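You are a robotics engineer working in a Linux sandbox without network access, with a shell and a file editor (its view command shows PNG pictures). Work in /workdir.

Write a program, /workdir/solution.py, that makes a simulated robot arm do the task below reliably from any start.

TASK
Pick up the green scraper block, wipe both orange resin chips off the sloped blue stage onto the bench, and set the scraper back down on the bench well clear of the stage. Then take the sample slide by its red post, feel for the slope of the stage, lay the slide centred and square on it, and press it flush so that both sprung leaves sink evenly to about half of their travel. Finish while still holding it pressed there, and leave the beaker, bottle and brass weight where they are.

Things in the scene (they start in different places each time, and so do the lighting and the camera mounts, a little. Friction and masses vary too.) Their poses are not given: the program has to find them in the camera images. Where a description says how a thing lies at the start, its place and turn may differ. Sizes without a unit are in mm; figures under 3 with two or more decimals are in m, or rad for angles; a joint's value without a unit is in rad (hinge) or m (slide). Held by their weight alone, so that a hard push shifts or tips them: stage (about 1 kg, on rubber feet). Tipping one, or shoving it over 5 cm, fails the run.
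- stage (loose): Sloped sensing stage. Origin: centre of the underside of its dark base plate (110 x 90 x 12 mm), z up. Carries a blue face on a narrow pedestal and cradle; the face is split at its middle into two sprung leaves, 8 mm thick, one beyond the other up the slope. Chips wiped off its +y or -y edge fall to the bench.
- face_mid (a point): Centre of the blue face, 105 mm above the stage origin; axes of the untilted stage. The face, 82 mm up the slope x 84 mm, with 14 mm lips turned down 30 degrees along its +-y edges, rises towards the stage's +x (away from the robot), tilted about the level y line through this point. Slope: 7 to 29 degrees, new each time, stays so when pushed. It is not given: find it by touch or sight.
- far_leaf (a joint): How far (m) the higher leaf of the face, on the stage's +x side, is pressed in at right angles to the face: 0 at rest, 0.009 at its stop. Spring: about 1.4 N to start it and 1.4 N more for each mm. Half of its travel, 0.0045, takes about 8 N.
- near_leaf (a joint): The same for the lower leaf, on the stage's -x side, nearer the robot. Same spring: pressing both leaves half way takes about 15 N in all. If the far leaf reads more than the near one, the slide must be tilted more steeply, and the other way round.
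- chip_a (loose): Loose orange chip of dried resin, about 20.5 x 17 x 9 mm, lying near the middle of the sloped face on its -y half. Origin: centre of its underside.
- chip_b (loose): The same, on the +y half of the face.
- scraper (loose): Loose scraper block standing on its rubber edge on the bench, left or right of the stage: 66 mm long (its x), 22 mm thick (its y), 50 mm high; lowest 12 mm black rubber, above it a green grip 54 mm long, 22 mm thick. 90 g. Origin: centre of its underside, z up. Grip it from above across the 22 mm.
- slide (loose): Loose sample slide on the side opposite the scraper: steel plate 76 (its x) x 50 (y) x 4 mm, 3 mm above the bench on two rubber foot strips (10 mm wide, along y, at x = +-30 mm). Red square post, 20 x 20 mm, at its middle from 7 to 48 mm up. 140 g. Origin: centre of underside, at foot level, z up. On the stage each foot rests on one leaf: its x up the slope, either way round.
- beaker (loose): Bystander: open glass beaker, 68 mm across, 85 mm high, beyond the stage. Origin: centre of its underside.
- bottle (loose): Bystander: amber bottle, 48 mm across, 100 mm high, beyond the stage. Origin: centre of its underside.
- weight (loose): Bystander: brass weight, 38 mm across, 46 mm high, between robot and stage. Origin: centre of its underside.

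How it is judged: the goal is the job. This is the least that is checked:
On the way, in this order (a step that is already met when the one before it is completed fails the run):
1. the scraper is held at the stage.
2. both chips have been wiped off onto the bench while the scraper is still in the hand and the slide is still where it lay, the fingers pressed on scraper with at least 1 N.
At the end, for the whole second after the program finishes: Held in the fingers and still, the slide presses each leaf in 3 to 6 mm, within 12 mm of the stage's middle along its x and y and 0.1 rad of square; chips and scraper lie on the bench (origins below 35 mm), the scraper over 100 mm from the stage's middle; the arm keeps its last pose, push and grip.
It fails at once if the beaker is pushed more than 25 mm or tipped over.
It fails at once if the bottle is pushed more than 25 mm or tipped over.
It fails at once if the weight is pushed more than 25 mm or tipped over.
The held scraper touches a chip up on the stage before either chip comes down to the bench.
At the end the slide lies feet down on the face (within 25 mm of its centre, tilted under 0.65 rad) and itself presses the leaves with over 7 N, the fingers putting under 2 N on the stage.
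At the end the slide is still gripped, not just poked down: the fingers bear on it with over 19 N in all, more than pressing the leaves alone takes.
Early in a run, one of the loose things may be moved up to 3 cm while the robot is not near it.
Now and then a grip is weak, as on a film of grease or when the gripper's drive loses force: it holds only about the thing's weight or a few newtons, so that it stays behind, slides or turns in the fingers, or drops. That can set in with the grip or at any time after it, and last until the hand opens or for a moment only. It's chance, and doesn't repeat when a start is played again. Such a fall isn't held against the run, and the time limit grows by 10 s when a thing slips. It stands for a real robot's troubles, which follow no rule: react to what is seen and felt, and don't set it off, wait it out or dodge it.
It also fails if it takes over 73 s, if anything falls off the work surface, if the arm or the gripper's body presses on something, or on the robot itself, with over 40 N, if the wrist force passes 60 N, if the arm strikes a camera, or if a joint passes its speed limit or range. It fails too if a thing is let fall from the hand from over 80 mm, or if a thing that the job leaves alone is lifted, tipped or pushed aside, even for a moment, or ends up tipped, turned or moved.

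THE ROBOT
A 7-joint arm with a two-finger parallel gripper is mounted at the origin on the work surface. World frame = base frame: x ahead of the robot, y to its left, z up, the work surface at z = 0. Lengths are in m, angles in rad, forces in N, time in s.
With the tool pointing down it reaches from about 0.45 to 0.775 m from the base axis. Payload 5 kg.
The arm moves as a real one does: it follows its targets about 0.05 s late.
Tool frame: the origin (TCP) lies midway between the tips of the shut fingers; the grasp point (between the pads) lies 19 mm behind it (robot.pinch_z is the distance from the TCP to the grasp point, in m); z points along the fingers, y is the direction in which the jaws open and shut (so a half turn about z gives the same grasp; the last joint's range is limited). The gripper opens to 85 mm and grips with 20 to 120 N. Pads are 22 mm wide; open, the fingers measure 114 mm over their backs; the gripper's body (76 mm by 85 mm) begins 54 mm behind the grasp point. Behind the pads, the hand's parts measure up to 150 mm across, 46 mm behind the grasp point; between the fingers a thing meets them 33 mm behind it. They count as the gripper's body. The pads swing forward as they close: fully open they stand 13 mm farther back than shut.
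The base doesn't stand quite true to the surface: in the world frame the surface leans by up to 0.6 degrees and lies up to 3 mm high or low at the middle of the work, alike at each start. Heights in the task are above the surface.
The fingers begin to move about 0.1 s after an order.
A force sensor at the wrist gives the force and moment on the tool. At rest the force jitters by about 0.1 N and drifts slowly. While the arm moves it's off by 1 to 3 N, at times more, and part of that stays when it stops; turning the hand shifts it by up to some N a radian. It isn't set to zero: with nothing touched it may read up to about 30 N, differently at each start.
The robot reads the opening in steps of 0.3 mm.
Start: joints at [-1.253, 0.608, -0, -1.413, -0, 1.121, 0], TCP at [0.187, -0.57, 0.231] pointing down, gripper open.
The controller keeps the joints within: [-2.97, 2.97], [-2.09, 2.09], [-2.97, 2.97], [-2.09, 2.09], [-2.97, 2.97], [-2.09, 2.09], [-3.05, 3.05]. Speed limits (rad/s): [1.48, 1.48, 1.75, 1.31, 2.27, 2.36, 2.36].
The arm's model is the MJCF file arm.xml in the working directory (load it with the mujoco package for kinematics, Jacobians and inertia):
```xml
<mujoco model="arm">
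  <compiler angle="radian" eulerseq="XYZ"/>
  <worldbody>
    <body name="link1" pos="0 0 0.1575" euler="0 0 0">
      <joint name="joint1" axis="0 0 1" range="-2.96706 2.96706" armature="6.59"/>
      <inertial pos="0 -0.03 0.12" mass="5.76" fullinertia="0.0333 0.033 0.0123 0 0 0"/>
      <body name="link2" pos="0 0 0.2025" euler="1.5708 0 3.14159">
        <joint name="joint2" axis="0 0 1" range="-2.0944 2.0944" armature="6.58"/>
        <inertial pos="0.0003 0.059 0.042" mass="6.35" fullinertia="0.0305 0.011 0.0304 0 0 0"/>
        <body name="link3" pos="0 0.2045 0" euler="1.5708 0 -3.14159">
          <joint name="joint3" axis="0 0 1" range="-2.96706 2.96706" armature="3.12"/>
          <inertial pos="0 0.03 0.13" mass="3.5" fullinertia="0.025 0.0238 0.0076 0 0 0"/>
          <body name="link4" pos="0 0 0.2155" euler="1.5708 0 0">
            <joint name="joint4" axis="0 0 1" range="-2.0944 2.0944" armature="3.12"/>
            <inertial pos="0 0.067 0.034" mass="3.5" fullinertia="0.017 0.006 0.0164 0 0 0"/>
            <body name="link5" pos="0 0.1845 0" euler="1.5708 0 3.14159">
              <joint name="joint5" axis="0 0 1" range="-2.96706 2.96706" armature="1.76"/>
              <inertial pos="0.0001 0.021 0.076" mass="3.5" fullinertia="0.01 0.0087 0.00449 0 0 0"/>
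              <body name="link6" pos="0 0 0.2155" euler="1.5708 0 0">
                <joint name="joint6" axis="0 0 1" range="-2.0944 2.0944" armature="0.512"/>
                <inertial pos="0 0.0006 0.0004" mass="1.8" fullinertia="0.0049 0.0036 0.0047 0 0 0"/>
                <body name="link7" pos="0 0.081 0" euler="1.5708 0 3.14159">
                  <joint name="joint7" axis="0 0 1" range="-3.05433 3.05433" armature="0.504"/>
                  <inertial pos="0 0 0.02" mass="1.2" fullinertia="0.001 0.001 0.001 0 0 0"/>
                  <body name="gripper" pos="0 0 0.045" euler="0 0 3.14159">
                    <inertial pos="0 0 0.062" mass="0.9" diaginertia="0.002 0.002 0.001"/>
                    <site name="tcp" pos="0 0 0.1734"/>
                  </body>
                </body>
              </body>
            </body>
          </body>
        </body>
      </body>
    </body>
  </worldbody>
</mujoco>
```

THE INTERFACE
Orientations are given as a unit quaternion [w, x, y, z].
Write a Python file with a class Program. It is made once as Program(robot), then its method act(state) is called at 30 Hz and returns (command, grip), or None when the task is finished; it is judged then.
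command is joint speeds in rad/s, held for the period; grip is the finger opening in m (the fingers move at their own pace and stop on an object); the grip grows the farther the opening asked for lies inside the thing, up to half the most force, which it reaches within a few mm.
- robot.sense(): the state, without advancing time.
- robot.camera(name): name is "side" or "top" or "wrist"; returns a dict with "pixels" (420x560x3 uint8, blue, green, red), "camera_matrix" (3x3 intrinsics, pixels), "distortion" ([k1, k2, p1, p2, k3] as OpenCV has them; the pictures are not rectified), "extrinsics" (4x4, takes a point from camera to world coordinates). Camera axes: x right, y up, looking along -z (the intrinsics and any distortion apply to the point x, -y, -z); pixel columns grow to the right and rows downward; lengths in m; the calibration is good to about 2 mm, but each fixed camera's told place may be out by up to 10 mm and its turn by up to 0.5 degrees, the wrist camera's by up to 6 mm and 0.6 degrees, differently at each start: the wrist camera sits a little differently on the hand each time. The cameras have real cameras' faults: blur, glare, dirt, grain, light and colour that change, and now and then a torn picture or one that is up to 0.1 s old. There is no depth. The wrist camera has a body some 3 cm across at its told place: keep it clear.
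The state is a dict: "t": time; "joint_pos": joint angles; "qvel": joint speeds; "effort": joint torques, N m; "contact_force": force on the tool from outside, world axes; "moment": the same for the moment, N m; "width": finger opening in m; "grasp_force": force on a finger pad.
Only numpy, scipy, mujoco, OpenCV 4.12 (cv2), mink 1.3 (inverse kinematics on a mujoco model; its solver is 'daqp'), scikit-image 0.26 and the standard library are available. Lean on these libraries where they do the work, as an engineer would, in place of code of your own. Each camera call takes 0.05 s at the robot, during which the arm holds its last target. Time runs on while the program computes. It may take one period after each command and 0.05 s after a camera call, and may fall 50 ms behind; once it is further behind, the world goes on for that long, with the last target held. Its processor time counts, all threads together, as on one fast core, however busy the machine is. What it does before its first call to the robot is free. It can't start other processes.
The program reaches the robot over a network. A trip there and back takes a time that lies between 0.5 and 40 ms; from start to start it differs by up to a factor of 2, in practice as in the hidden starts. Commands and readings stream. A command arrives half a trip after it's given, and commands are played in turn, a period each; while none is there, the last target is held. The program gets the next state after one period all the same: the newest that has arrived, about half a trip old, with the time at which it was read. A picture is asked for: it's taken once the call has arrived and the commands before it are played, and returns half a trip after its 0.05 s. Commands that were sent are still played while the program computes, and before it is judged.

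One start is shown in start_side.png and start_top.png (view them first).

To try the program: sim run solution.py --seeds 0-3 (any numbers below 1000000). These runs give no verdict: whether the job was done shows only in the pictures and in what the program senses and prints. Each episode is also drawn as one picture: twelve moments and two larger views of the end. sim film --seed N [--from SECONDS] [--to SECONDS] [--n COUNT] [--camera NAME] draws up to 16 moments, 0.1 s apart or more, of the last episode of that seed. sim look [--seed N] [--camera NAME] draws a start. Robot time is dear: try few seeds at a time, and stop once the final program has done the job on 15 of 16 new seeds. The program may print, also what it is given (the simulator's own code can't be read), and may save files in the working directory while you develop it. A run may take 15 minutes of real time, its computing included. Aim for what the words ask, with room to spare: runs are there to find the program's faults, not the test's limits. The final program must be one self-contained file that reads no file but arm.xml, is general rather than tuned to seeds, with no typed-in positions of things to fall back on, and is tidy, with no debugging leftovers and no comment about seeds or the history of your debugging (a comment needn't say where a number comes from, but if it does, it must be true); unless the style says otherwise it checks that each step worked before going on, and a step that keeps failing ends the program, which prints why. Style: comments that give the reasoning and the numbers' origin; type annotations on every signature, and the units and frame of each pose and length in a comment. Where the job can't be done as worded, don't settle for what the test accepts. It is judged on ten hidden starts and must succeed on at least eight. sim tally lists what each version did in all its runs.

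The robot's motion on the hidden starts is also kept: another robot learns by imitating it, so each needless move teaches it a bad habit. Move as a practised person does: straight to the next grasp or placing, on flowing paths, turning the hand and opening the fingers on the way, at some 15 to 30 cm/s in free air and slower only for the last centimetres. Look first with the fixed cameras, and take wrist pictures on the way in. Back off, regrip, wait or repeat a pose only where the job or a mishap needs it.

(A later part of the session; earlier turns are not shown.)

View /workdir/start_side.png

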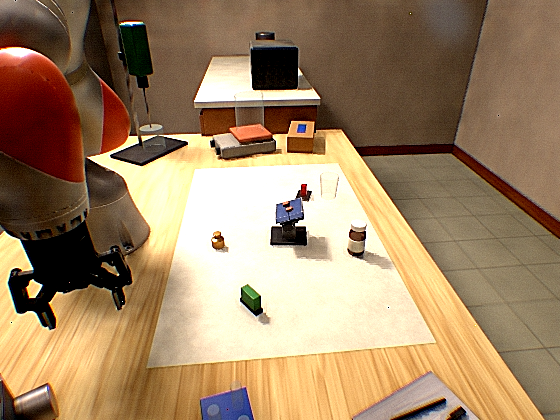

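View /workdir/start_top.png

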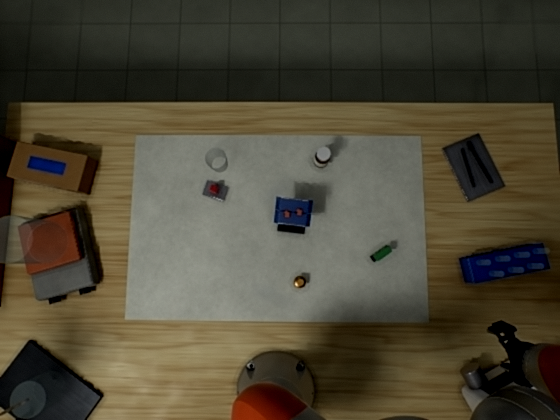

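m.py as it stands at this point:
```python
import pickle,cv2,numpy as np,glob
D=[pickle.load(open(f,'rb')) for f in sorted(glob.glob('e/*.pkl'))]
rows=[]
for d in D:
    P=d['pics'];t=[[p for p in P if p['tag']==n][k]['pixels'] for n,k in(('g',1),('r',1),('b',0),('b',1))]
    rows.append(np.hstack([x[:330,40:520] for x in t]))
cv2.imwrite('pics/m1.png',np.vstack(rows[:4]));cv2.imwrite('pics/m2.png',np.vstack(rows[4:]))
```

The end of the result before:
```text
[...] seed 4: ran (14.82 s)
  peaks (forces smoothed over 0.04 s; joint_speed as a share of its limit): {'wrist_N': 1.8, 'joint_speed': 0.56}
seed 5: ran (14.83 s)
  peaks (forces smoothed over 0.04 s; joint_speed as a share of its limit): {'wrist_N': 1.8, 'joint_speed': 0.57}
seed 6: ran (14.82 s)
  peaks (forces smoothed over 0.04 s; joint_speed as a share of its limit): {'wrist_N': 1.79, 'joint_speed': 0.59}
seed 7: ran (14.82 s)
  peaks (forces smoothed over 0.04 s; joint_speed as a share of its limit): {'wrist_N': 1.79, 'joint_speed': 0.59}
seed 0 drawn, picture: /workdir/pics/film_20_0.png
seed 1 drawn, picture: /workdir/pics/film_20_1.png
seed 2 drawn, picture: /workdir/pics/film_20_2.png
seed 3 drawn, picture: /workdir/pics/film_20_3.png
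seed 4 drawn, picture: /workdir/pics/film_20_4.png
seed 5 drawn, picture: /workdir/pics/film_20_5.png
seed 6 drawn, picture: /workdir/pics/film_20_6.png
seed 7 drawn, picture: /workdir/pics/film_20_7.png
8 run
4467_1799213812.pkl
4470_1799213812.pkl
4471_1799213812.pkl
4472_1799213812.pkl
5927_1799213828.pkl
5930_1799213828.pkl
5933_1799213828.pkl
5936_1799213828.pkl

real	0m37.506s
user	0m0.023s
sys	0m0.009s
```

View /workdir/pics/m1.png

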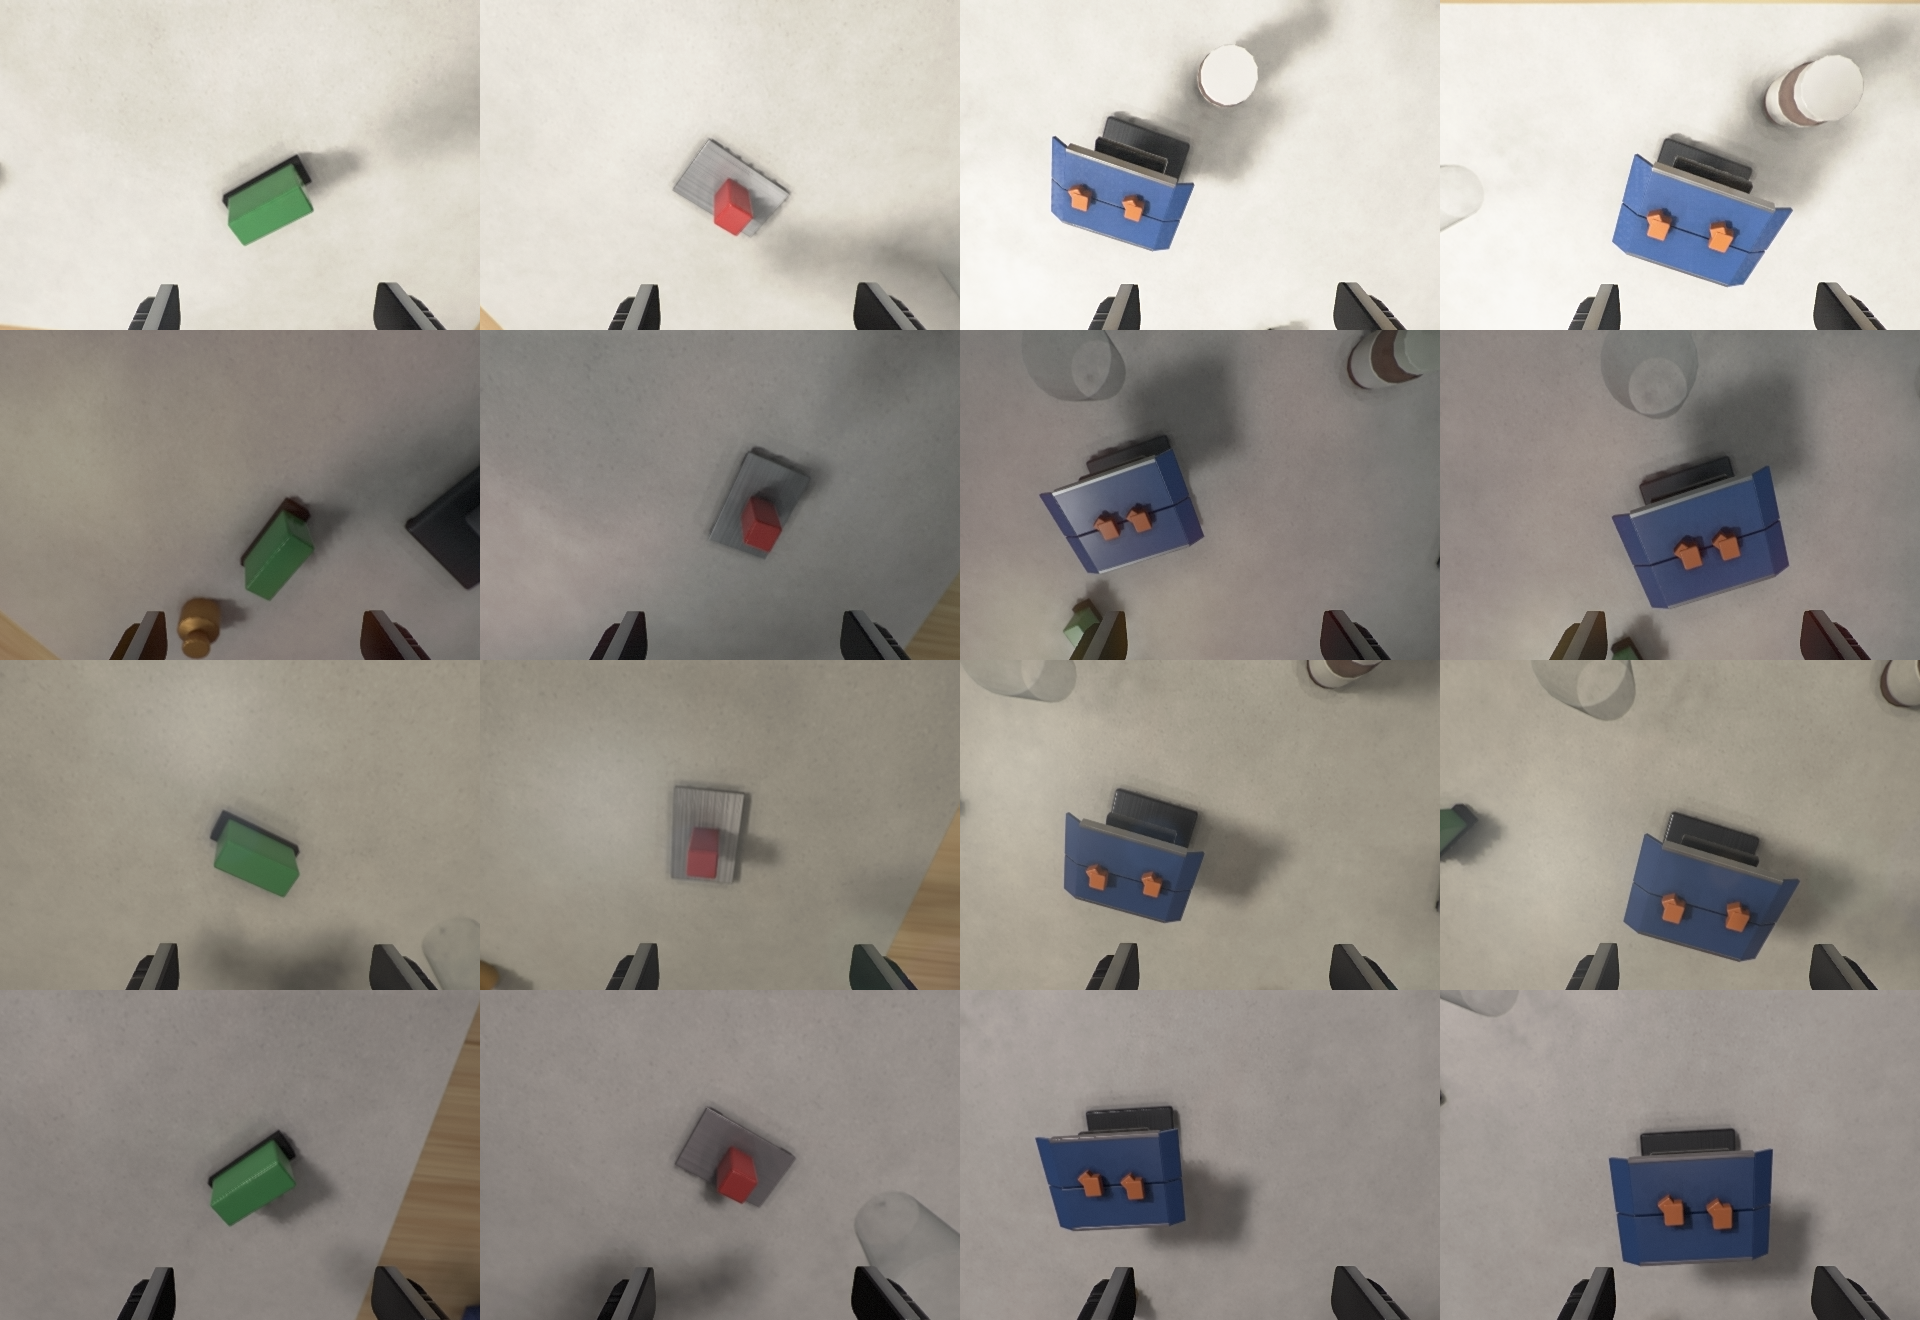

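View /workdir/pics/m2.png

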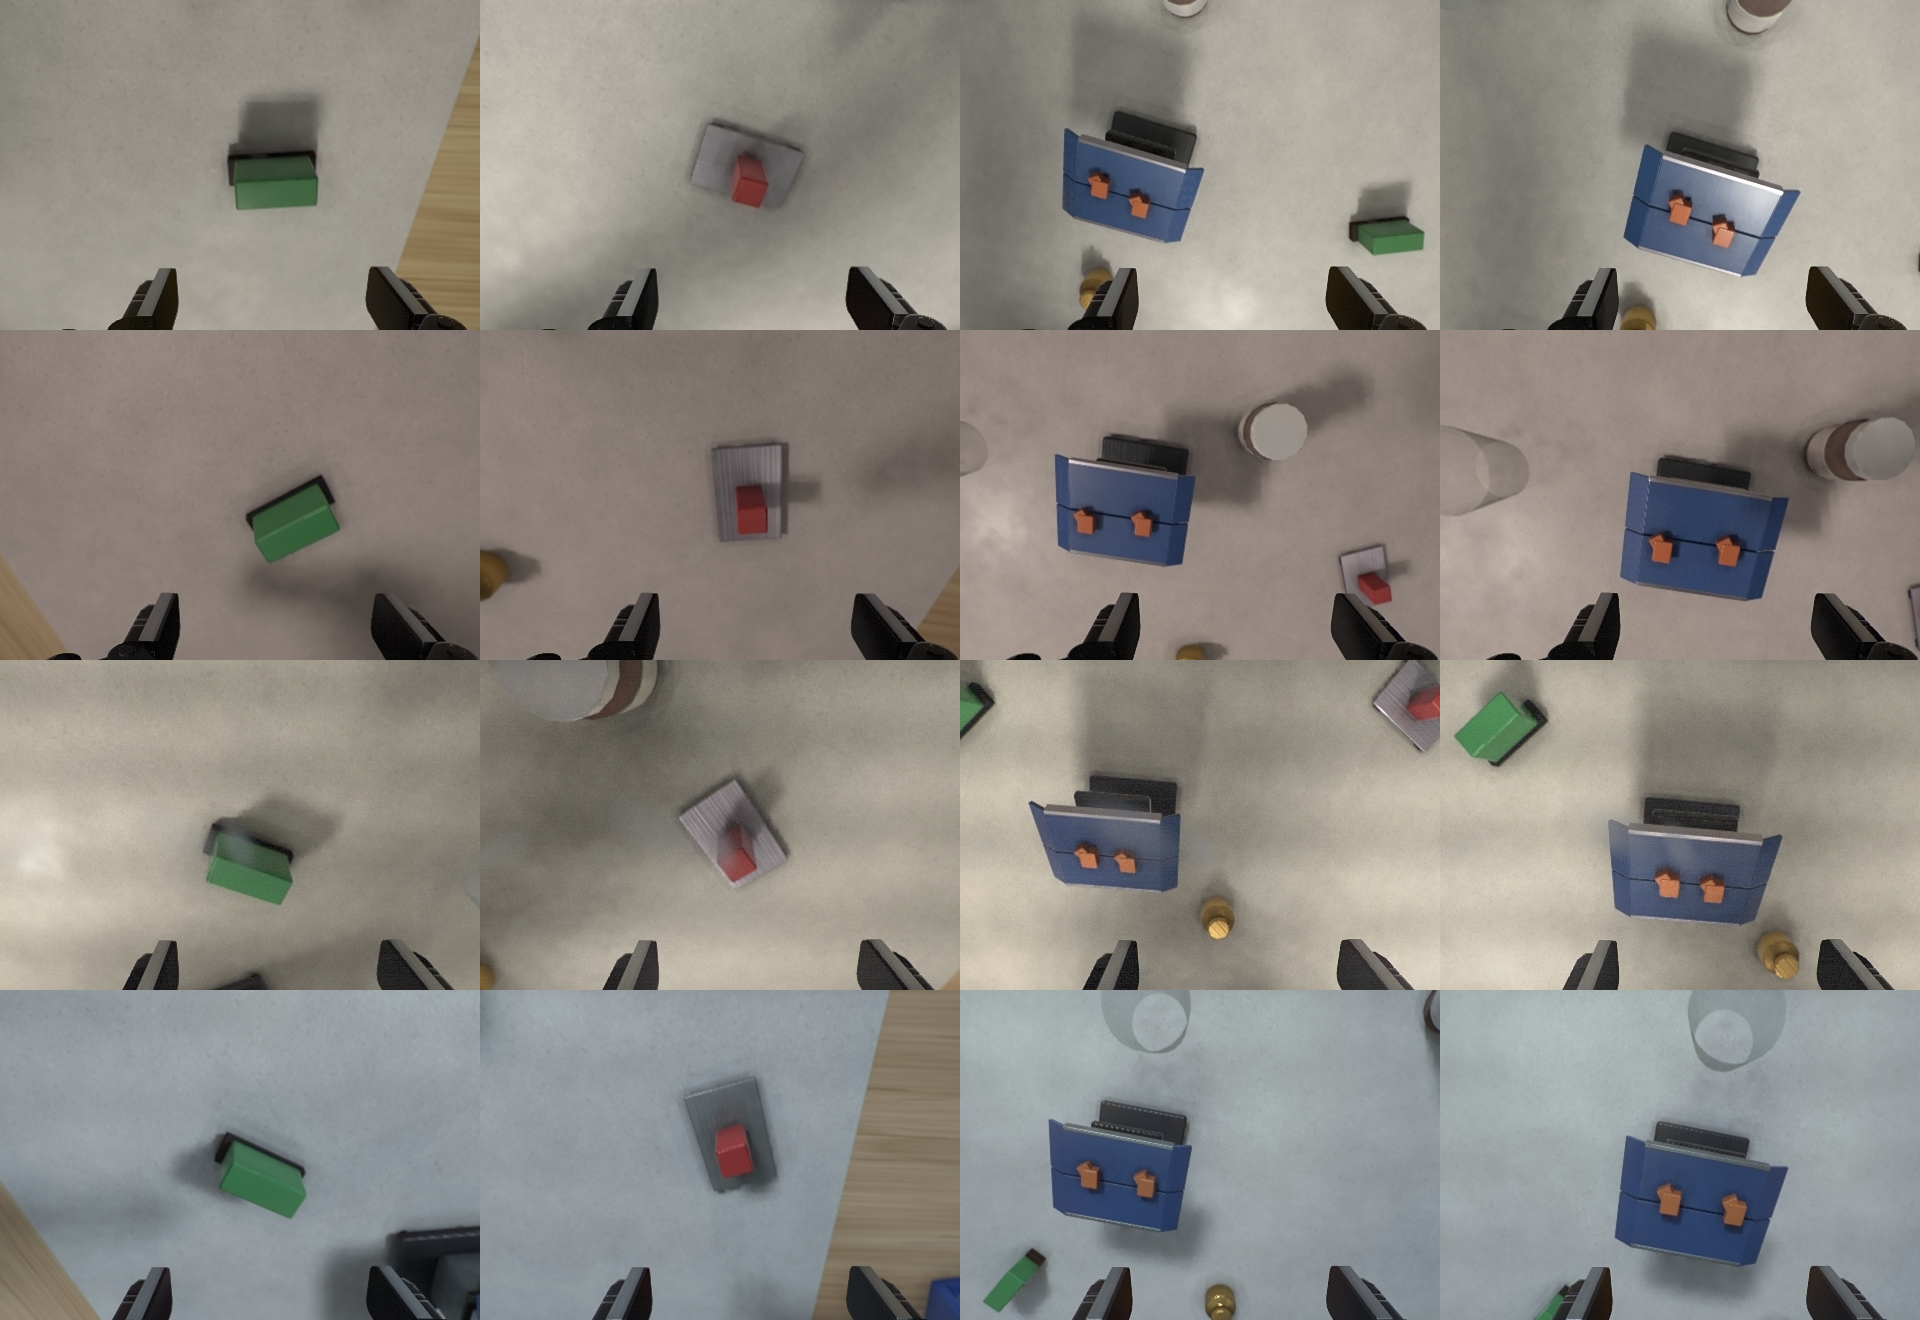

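```bash
cd /workdir; cat > m.py <<'E'
import pickle,cv2,numpy as np,glob
D=[pickle.load(open(f,'rb')) for f in sorted(glob.glob('e/*.pkl'))]
t=[]
for i,k in ((0,1),(0,2),(5,1),(4,2)):
    p=[p for p in D[i]['pics'] if p['tag']=='b'][k]['pixels']
    m=(p[...,0].astype(int)-p[...,2])>40;y,x=np.nonzero(m);y=int(y.mean());x=int(x.mean())
    t.append(cv2.resize(p[y-100:y+90,x-115:x+115],None,fx=4,fy=4,interpolation=cv2.INTER_CUBIC))
cv2.imwrite('pics/m1.png',np.vstack([np.hstack(t[:2]),np.hstack(t[2:])]))
np.set_printoptions(precision=3,suppress=True,linewidth=200)
for d in D[:2]:
    S=d['st']
    for s,q in S[::9]: print(round(s['t'],2),s['contact_force']-S[0][0]['contact_force'],s['moment']-S[0][0]['moment'],np.abs(s['qvel']).max().round(2),(s['joint_pos']-q)*1000)
    print([round(p['s']['t'],3) for p in d['pics']])
E
python m.py; python -c "import matplotlib"
```

View /workdir/pics/m1.png

View /workdir/pics/film_20_0.png

```text
0.0 [0. 0. 0.] [0. 0. 0.] 0.0 [-1253.006   607.797     0.012 -1413.197    -0.     1120.584     0.011]
0.46 [-1.029 -1.022  0.299] [-0.061  0.076 -0.003] 0.17 [-4.937  4.146 -0.143  8.368 -0.015  4.153  1.668]
0.76 [-4.126 -2.958  1.595] [-0.083  0.059  0.002] 0.49 [-16.191  10.395  -0.165  21.669  -0.028  11.158   3.647]
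1.06 [-1.057  1.131  0.184] [-0.081  0.033 -0.018] 0.62 [-27.561   9.572  -0.1    22.496  -0.006  12.862   1.107]
1.36 [-0.345  3.932 -2.014] [-0.057  0.001 -0.029] 0.7 [-30.719   2.677   0.032  11.766   0.004   9.118  -2.96 ]
1.66 [0.625 1.041 0.742] [-0.054 -0.044 -0.04 ] 0.49 [-20.485  -1.861   0.156   2.079   0.024   4.002  -2.862]
1.96 [ 0.807  0.27  -0.545] [-0.064 -0.06  -0.063] 0.14 [-5.379 -0.9    0.156 -0.158  0.018  0.821 -0.787]
2.26 [-0.726  0.211 -0.692] [-0.115 -0.01  -0.061] 0.0 [ 0.071  0.012  0.007 -0.007  0.001  0.014 -0.016]
2.61 [-0.903 -0.199  0.17 ] [-0.132 -0.032 -0.073] 0.36 [-0.176 -5.282 -0.026 -3.825  0.389 -3.853 17.805]
2.91 [-0.178 -1.448 -0.265] [-0.217 -0.204 -0.137] 0.99 [ -5.808 -15.096  -0.097 -10.434  11.361  -9.812  43.352]
3.21 [-0.985 -0.891 -0.821] [-0.141 -0.452 -0.189] 0.42 [-4.934 -6.     0.065 -2.685  9.794 -1.68  16.975]
3.51 [-1.22  -0.209 -0.149] [-0.121 -0.47  -0.212] 0.0 [ 0.051  0.069 -0.001  0.005 -0.018  0.018 -0.025]
3.86 [-0.     0.357 -2.091] [-0.112 -0.486 -0.206] 0.37 [  5.897   9.75    0.153   2.384 -11.485  -1.178 -18.412]
4.16 [-0.605 -4.452 -0.41 ] [-0.205 -0.169 -0.12 ] 1.25 [  5.146  22.658  -0.133  10.514 -10.338   5.588 -54.712]
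4.46 [-0.289  0.334  0.395] [-0.111 -0.034 -0.071] 0.09 [-0.047  0.168 -0.029  0.329  0.003  0.256 -2.225]
4.76 [-1.438 -0.852 -0.337] [-0.136  0.006 -0.064] 0.1 [-3.312 -2.636 -0.08  -4.849 -0.009 -2.122  1.475]
5.06 [-1.414 -1.503 -1.231] [-0.153 -0.006 -0.078] 0.34 [ -9.104  -8.378  -0.096 -15.534  -0.015  -7.044   5.334]
5.36 [-1.137  0.177  0.414] [-0.152 -0.05  -0.082] 0.58 [-11.102 -13.612  -0.043 -25.409   0.005 -11.742   9.783]
5.66 [0.07  0.62  0.495] [-0.168 -0.085 -0.105] 0.66 [ -8.874 -15.159   0.007 -28.729  -0.004 -13.592  11.396]
5.96 [0.763 0.175 0.754] [-0.174 -0.11  -0.129] 0.5 [ -4.855 -11.031   0.058 -21.256   0.013 -10.278   8.122]
6.26 [-1.243 -0.566 -0.021] [-0.171 -0.135 -0.132] 0.16 [-1.158 -3.14   0.045 -6.211  0.014 -3.109  2.313]
6.56 [-0.991 -0.445 -0.161] [-0.177 -0.101 -0.127] 0.0 [ 0.027  0.035 -0.008  0.015 -0.     0.019 -0.01 ]
6.91 [-1.432 -0.764  1.176] [-0.229 -0.099 -0.118] 0.15 [-2.864  2.284 -0.114  6.852 -0.718  7.026 -2.491]
7.21 [-1.275 -0.224  0.402] [-0.207 -0.029 -0.107] 0.48 [-9.066  5.251 -0.07  18.454 -1.629 21.068 -8.091]
7.51 [-1.395  1.435 -0.95 ] [-0.115  0.062 -0.073] 0.26 [-4.634  1.703  0.122  7.802 -0.354 10.438 -4.531]
7.81 [-0.542 -0.013 -0.555] [-0.184  0.066 -0.087] 0.0 [ 0.068 -0.003  0.007 -0.031 -0.038  0.007 -0.002]
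8.17 [-1.975 -0.881 -0.051] [-0.22   0.086 -0.092] 0.29 [-1.647 -1.012 -0.07  -2.789 -1.012 -4.51  14.532]
8.47 [-2.223 -1.264 -0.39 ] [-0.243 -0.063 -0.139] 0.93 [ -6.711  -3.453  -0.092  -8.787   1.229 -13.619  40.975]
8.77 [ 0.839 -0.007 -0.424] [-0.179 -0.189 -0.168] 0.47 [-4.04  -1.445  0.092 -3.734  2.522 -5.722 19.22 ]
9.07 [-1.363 -1.223 -0.21 ] [-0.211 -0.201 -0.179] 0.0 [ 0.06   0.021 -0.004  0.013 -0.002  0.015 -0.009]
9.42 [-0.821 -1.724  0.101] [-0.252 -0.227 -0.184] 0.06 [-2.072  1.503 -0.075  3.008 -0.016  1.477 -2.273]
9.72 [-1.571 -2.102 -1.045] [-0.257 -0.249 -0.184] 0.31 [-11.15    6.937  -0.169  14.003  -0.013   7.002 -12.419]
10.02 [-1.344  0.586 -2.176] [-0.226 -0.213 -0.179] 0.52 [-20.982   8.255  -0.128  17.578  -0.018   9.298 -23.434]
10.32 [-1.2   -1.985 -0.308] [-0.198 -0.196 -0.183] 0.64 [-25.138   3.855  -0.008  10.333  -0.001   6.488 -28.075]
10.62 [-0.504 -1.375 -0.315] [-0.142 -0.167 -0.18 ] 0.51 [-19.383  -0.664   0.119   1.782   0.018   2.365 -21.81 ]
10.92 [-0.357 -0.228 -0.592] [-0.141 -0.181 -0.173] 0.22 [-7.659 -1.074  0.166 -0.768  0.036  0.345 -8.896]
11.22 [-1.614 -0.177 -0.99 ] [-0.19  -0.202 -0.174] 0.01 [ 0.016 -0.002  0.068 -0.014  0.003  0.02  -0.172]
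11.57 [-1.438 -0.535 -0.178] [-0.203 -0.189 -0.173] 0.07 [-0.01  -1.154 -0.017 -1.022  0.007 -1.028  4.145]
11.87 [-2.729 -1.705  0.451] [-0.142 -0.294 -0.203] 0.97 [ -2.75  -13.285  -0.089 -11.837   5.955 -12.232  43.438]
12.17 [-0.806 -1.118 -2.116] [ 0.097 -0.418 -0.214] 0.75 [-6.097 -9.528 -0.001 -6.532 12.86  -5.566 31.505]
12.47 [-0.945 -0.227 -0.288] [ 0.207 -0.431 -0.214] 0.03 [-0.021  0.005  0.075 -0.107  0.34  -0.057  0.756]
12.82 [-0.937 -0.677 -1.292] [ 0.229 -0.43  -0.211] 0.08 [ 1.22   2.08   0.035  0.582 -2.671 -0.166 -5.01 ]
13.12 [-1.837  0.45   0.244] [ 0.016 -0.407 -0.216] 1.21 [  7.432  21.517  -0.009  11.985 -15.775   7.18  -54.302]
13.42 [-0.724  0.076  1.861] [-0.202 -0.192 -0.193] 0.55 [  0.012   6.186  -0.087   4.175  -0.29    3.544 -20.991]
[0.05, 0.1, 0.158, 2.408, 3.658, 6.708, 7.967, 9.217, 11.467, 12.717]
0.0 [0. 0. 0.] [0. 0. 0.] 0.0 [-1252.999   607.803     0.001 -1413.205     0.002  1120.603    -0.003]
0.46 [-1.564 -0.722  0.302] [-0.048  0.078 -0.008] 0.14 [-7.065  2.245 -0.168  5.23  -0.036  2.949  0.233]
0.76 [-0.967  0.364 -2.348] [-0.043  0.088 -0.02 ] 0.48 [-22.114   3.786  -0.227  11.033  -0.033   7.129  -0.288]
1.06 [-2.945 -1.23   1.57 ] [-0.034  0.058 -0.044] 0.75 [-33.259  -2.485  -0.117   3.039  -0.016   5.443  -1.941]
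1.36 [1.998 0.907 1.181] [ 0.012  0.027 -0.101] 0.72 [-30.695 -10.897   0.073 -11.711  -0.001  -0.723  -0.468]
1.66 [ 0.432  3.844 -1.461] [ 0.04   0.006 -0.123] 0.42 [-17.497 -10.935   0.197 -15.24    0.029  -4.312   1.678]
1.96 [ 1.281  1.51  -0.441] [ 0.022  0.019 -0.12 ] 0.13 [-4.216 -3.37   0.198 -5.16   0.027 -1.794  0.777]
2.26 [ 0.14   0.567 -0.169] [-0.028  0.075 -0.126] 0.0 [ 0.049  0.034  0.003  0.02  -0.006 -0.009  0.003]
2.61 [-0.269  1.036  1.423] [-0.03   0.067 -0.139] 0.36 [-0.141 -5.146 -0.012 -5.316  0.327 -5.524 17.959]
2.91 [-0.252 -0.359 -0.068] [-0.1   -0.018 -0.154] 1.09 [ -4.462 -14.808  -0.082 -14.939   9.905 -14.5    47.889]
3.21 [ 2.034  0.679 -2.882] [-0.057 -0.138 -0.177] 0.52 [-3.77  -5.447  0.078 -3.923  8.667 -2.992 21.12 ]
3.51 [ 0.035  1.153 -0.033] [-0.056 -0.13  -0.181] 0.0 [ 0.062  0.073  0.011  0.01  -0.009 -0.001  0.014]
3.86 [ 0.262  1.631 -2.736] [-0.026 -0.159 -0.175] 0.47 [  4.591   8.447   0.154   3.616 -10.015   0.729 -23.213]
4.16 [1.094 0.203 1.514] [-0.1   -0.003 -0.156] 1.35 [  3.838  20.983  -0.12   16.12   -9.093  12.753 -58.739]
4.46 [-0.027  0.33   0.955] [-0.024  0.082 -0.13 ] 0.09 [-0.056  0.086 -0.032  0.564 -0.012  0.487 -2.215]
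4.76 [ 0.54  -0.926  0.119] [-0.079  0.071 -0.133] 0.08 [-3.98   1.98  -0.107  2.702 -0.022  0.713  0.324]
5.06 [-1.745 -0.351 -0.22 ] [-0.076  0.082 -0.143] 0.27 [-12.136   4.969  -0.127   6.354  -0.012   1.398   0.653]
5.36 [ 0.218 -1.806 -0.008] [-0.063  0.069 -0.146] 0.41 [-18.159   4.56   -0.045   4.526  -0.008  -0.026   0.22 ]
5.66 [ 1.464  0.744 -0.343] [-0.034  0.067 -0.16 ] 0.42 [-17.872   1.375   0.035  -0.823   0.001  -2.212  -0.085]
5.96 [-0.978  1.198 -1.215] [-0.019  0.076 -0.179] 0.27 [-11.224  -0.731   0.126  -3.217   0.017  -2.534   0.033]
6.26 [0.415 2.267 0.683] [-0.023  0.077 -0.184] 0.08 [-2.877 -0.405  0.124 -1.213  0.022 -0.851  0.054]
6.56 [ 0.461  0.632 -0.039] [-0.071  0.085 -0.18 ] 0.0 [ 0.025  0.006 -0.004  0.005 -0.    -0.009 -0.001]
6.91 [-0.178 -0.416 -0.095] [-0.125  0.09  -0.179] 0.12 [-3.562  0.659 -0.122  4.09  -0.018  5.93  -3.394]
7.21 [-0.648  0.417 -0.953] [-0.061  0.117 -0.179] 0.41 [-11.048   0.645  -0.076  10.663   1.055  17.92  -11.433]
7.51 [-0.192  0.584  0.302] [ 0.006  0.185 -0.178] 0.22 [-5.518 -0.434  0.14   4.193  1.344  8.771 -6.542]
7.81 [0.634 0.776 0.332] [-0.052  0.192 -0.182] 0.0 [ 0.062  0.016  0.006 -0.01  -0.004 -0.009  0.003]
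8.17 [ 0.544 -0.171 -0.181] [-0.078  0.191 -0.198] 0.31 [-1.367 -1.452 -0.054 -3.5   -2.136 -4.436 15.56 ]
8.47 [ 0.556  0.482 -0.949] [-0.11   0.149 -0.213] 0.99 [ -5.824  -5.45   -0.08  -12.16   -1.633 -14.983  43.459]
8.77 [1.036 1.615 0.035] [-0.065  0.088 -0.173] 0.49 [-3.703 -2.82   0.088 -6.147  1.442 -7.289 20.054]
9.07 [-0.008  1.084 -0.381] [-0.119  0.083 -0.188] 0.0 [ 0.034  0.024 -0.005  0.04  -0.007 -0.003  0.007]
9.42 [ 0.199  1.039 -0.293] [-0.104  0.074 -0.204] 0.04 [-0.459  1.118 -0.011  2.285 -0.011  1.143 -1.462]
9.72 [0.663 0.599 0.485] [-0.122  0.066 -0.18 ] 0.25 [-2.467  5.563 -0.036 11.509 -0.017  5.865 -7.864]
10.02 [ 0.617  1.669 -0.472] [-0.115  0.069 -0.193] 0.42 [ -4.632   8.841  -0.012  18.44   -0.008   9.546 -14.053]
10.32 [ 1.628 -0.674  0.25 ] [-0.103  0.069 -0.197] 0.43 [ -5.787   8.782  -0.012  18.573  -0.001   9.797 -16.211]
10.62 [ 0.996  0.65  -0.811] [-0.096  0.089 -0.201] 0.31 [ -4.89    6.002   0.032  12.913   0.003   6.959 -12.78 ]
10.92 [0.164 1.525 0.22 ] [-0.081  0.119 -0.194] 0.13 [-2.103  2.284  0.043  4.972  0.004  2.775 -5.384]
11.22 [0.254 0.877 0.215] [-0.086  0.09  -0.192] 0.0 [-0.01  -0.004  0.014  0.033 -0.002  0.06  -0.085]
11.57 [ 0.084  0.486 -0.079] [-0.092  0.081 -0.203] 0.07 [-0.01  -1.187 -0.004 -0.895  0.002 -0.884  4.166]
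11.87 [-1.111  0.71   1.825] [-0.107  0.044 -0.192] 0.94 [ -3.136 -13.655  -0.075 -10.307   6.382 -10.343  42.306]
12.17 [ 0.232  2.596 -1.557] [-0.016 -0.051 -0.162] 0.69 [ -6.913 -10.016  -0.007  -5.639  13.627  -4.475  28.908]
12.47 [-0.228  1.509  0.364] [ 0.047 -0.057 -0.161] 0.03 [-0.048 -0.013  0.076 -0.069  0.345 -0.059  0.687]
12.82 [ 0.153  1.742 -0.691] [ 0.062 -0.055 -0.154] 0.08 [ 1.37   2.245  0.05   0.502 -2.875 -0.372 -4.441]
13.12 [0.309 3.328 0.78 ] [-0.045 -0.045 -0.18 ] 1.13 [  8.436  22.74    0.009  10.075 -16.735   4.173 -51.163]
13.42 [-0.656 -0.117  1.07 ] [-0.102  0.085 -0.203] 0.55 [  0.031   6.551  -0.077   3.45   -0.318   2.43  -20.91 ]
[0.05, 0.1, 0.158, 2.408, 3.658, 6.708, 7.967, 9.217, 11.467, 12.717]
Traceback (most recent call last):
  File "<string>", line 1, in <module>
    import matplotlib
ModuleNotFoundError: No module named 'matplotlib'
```

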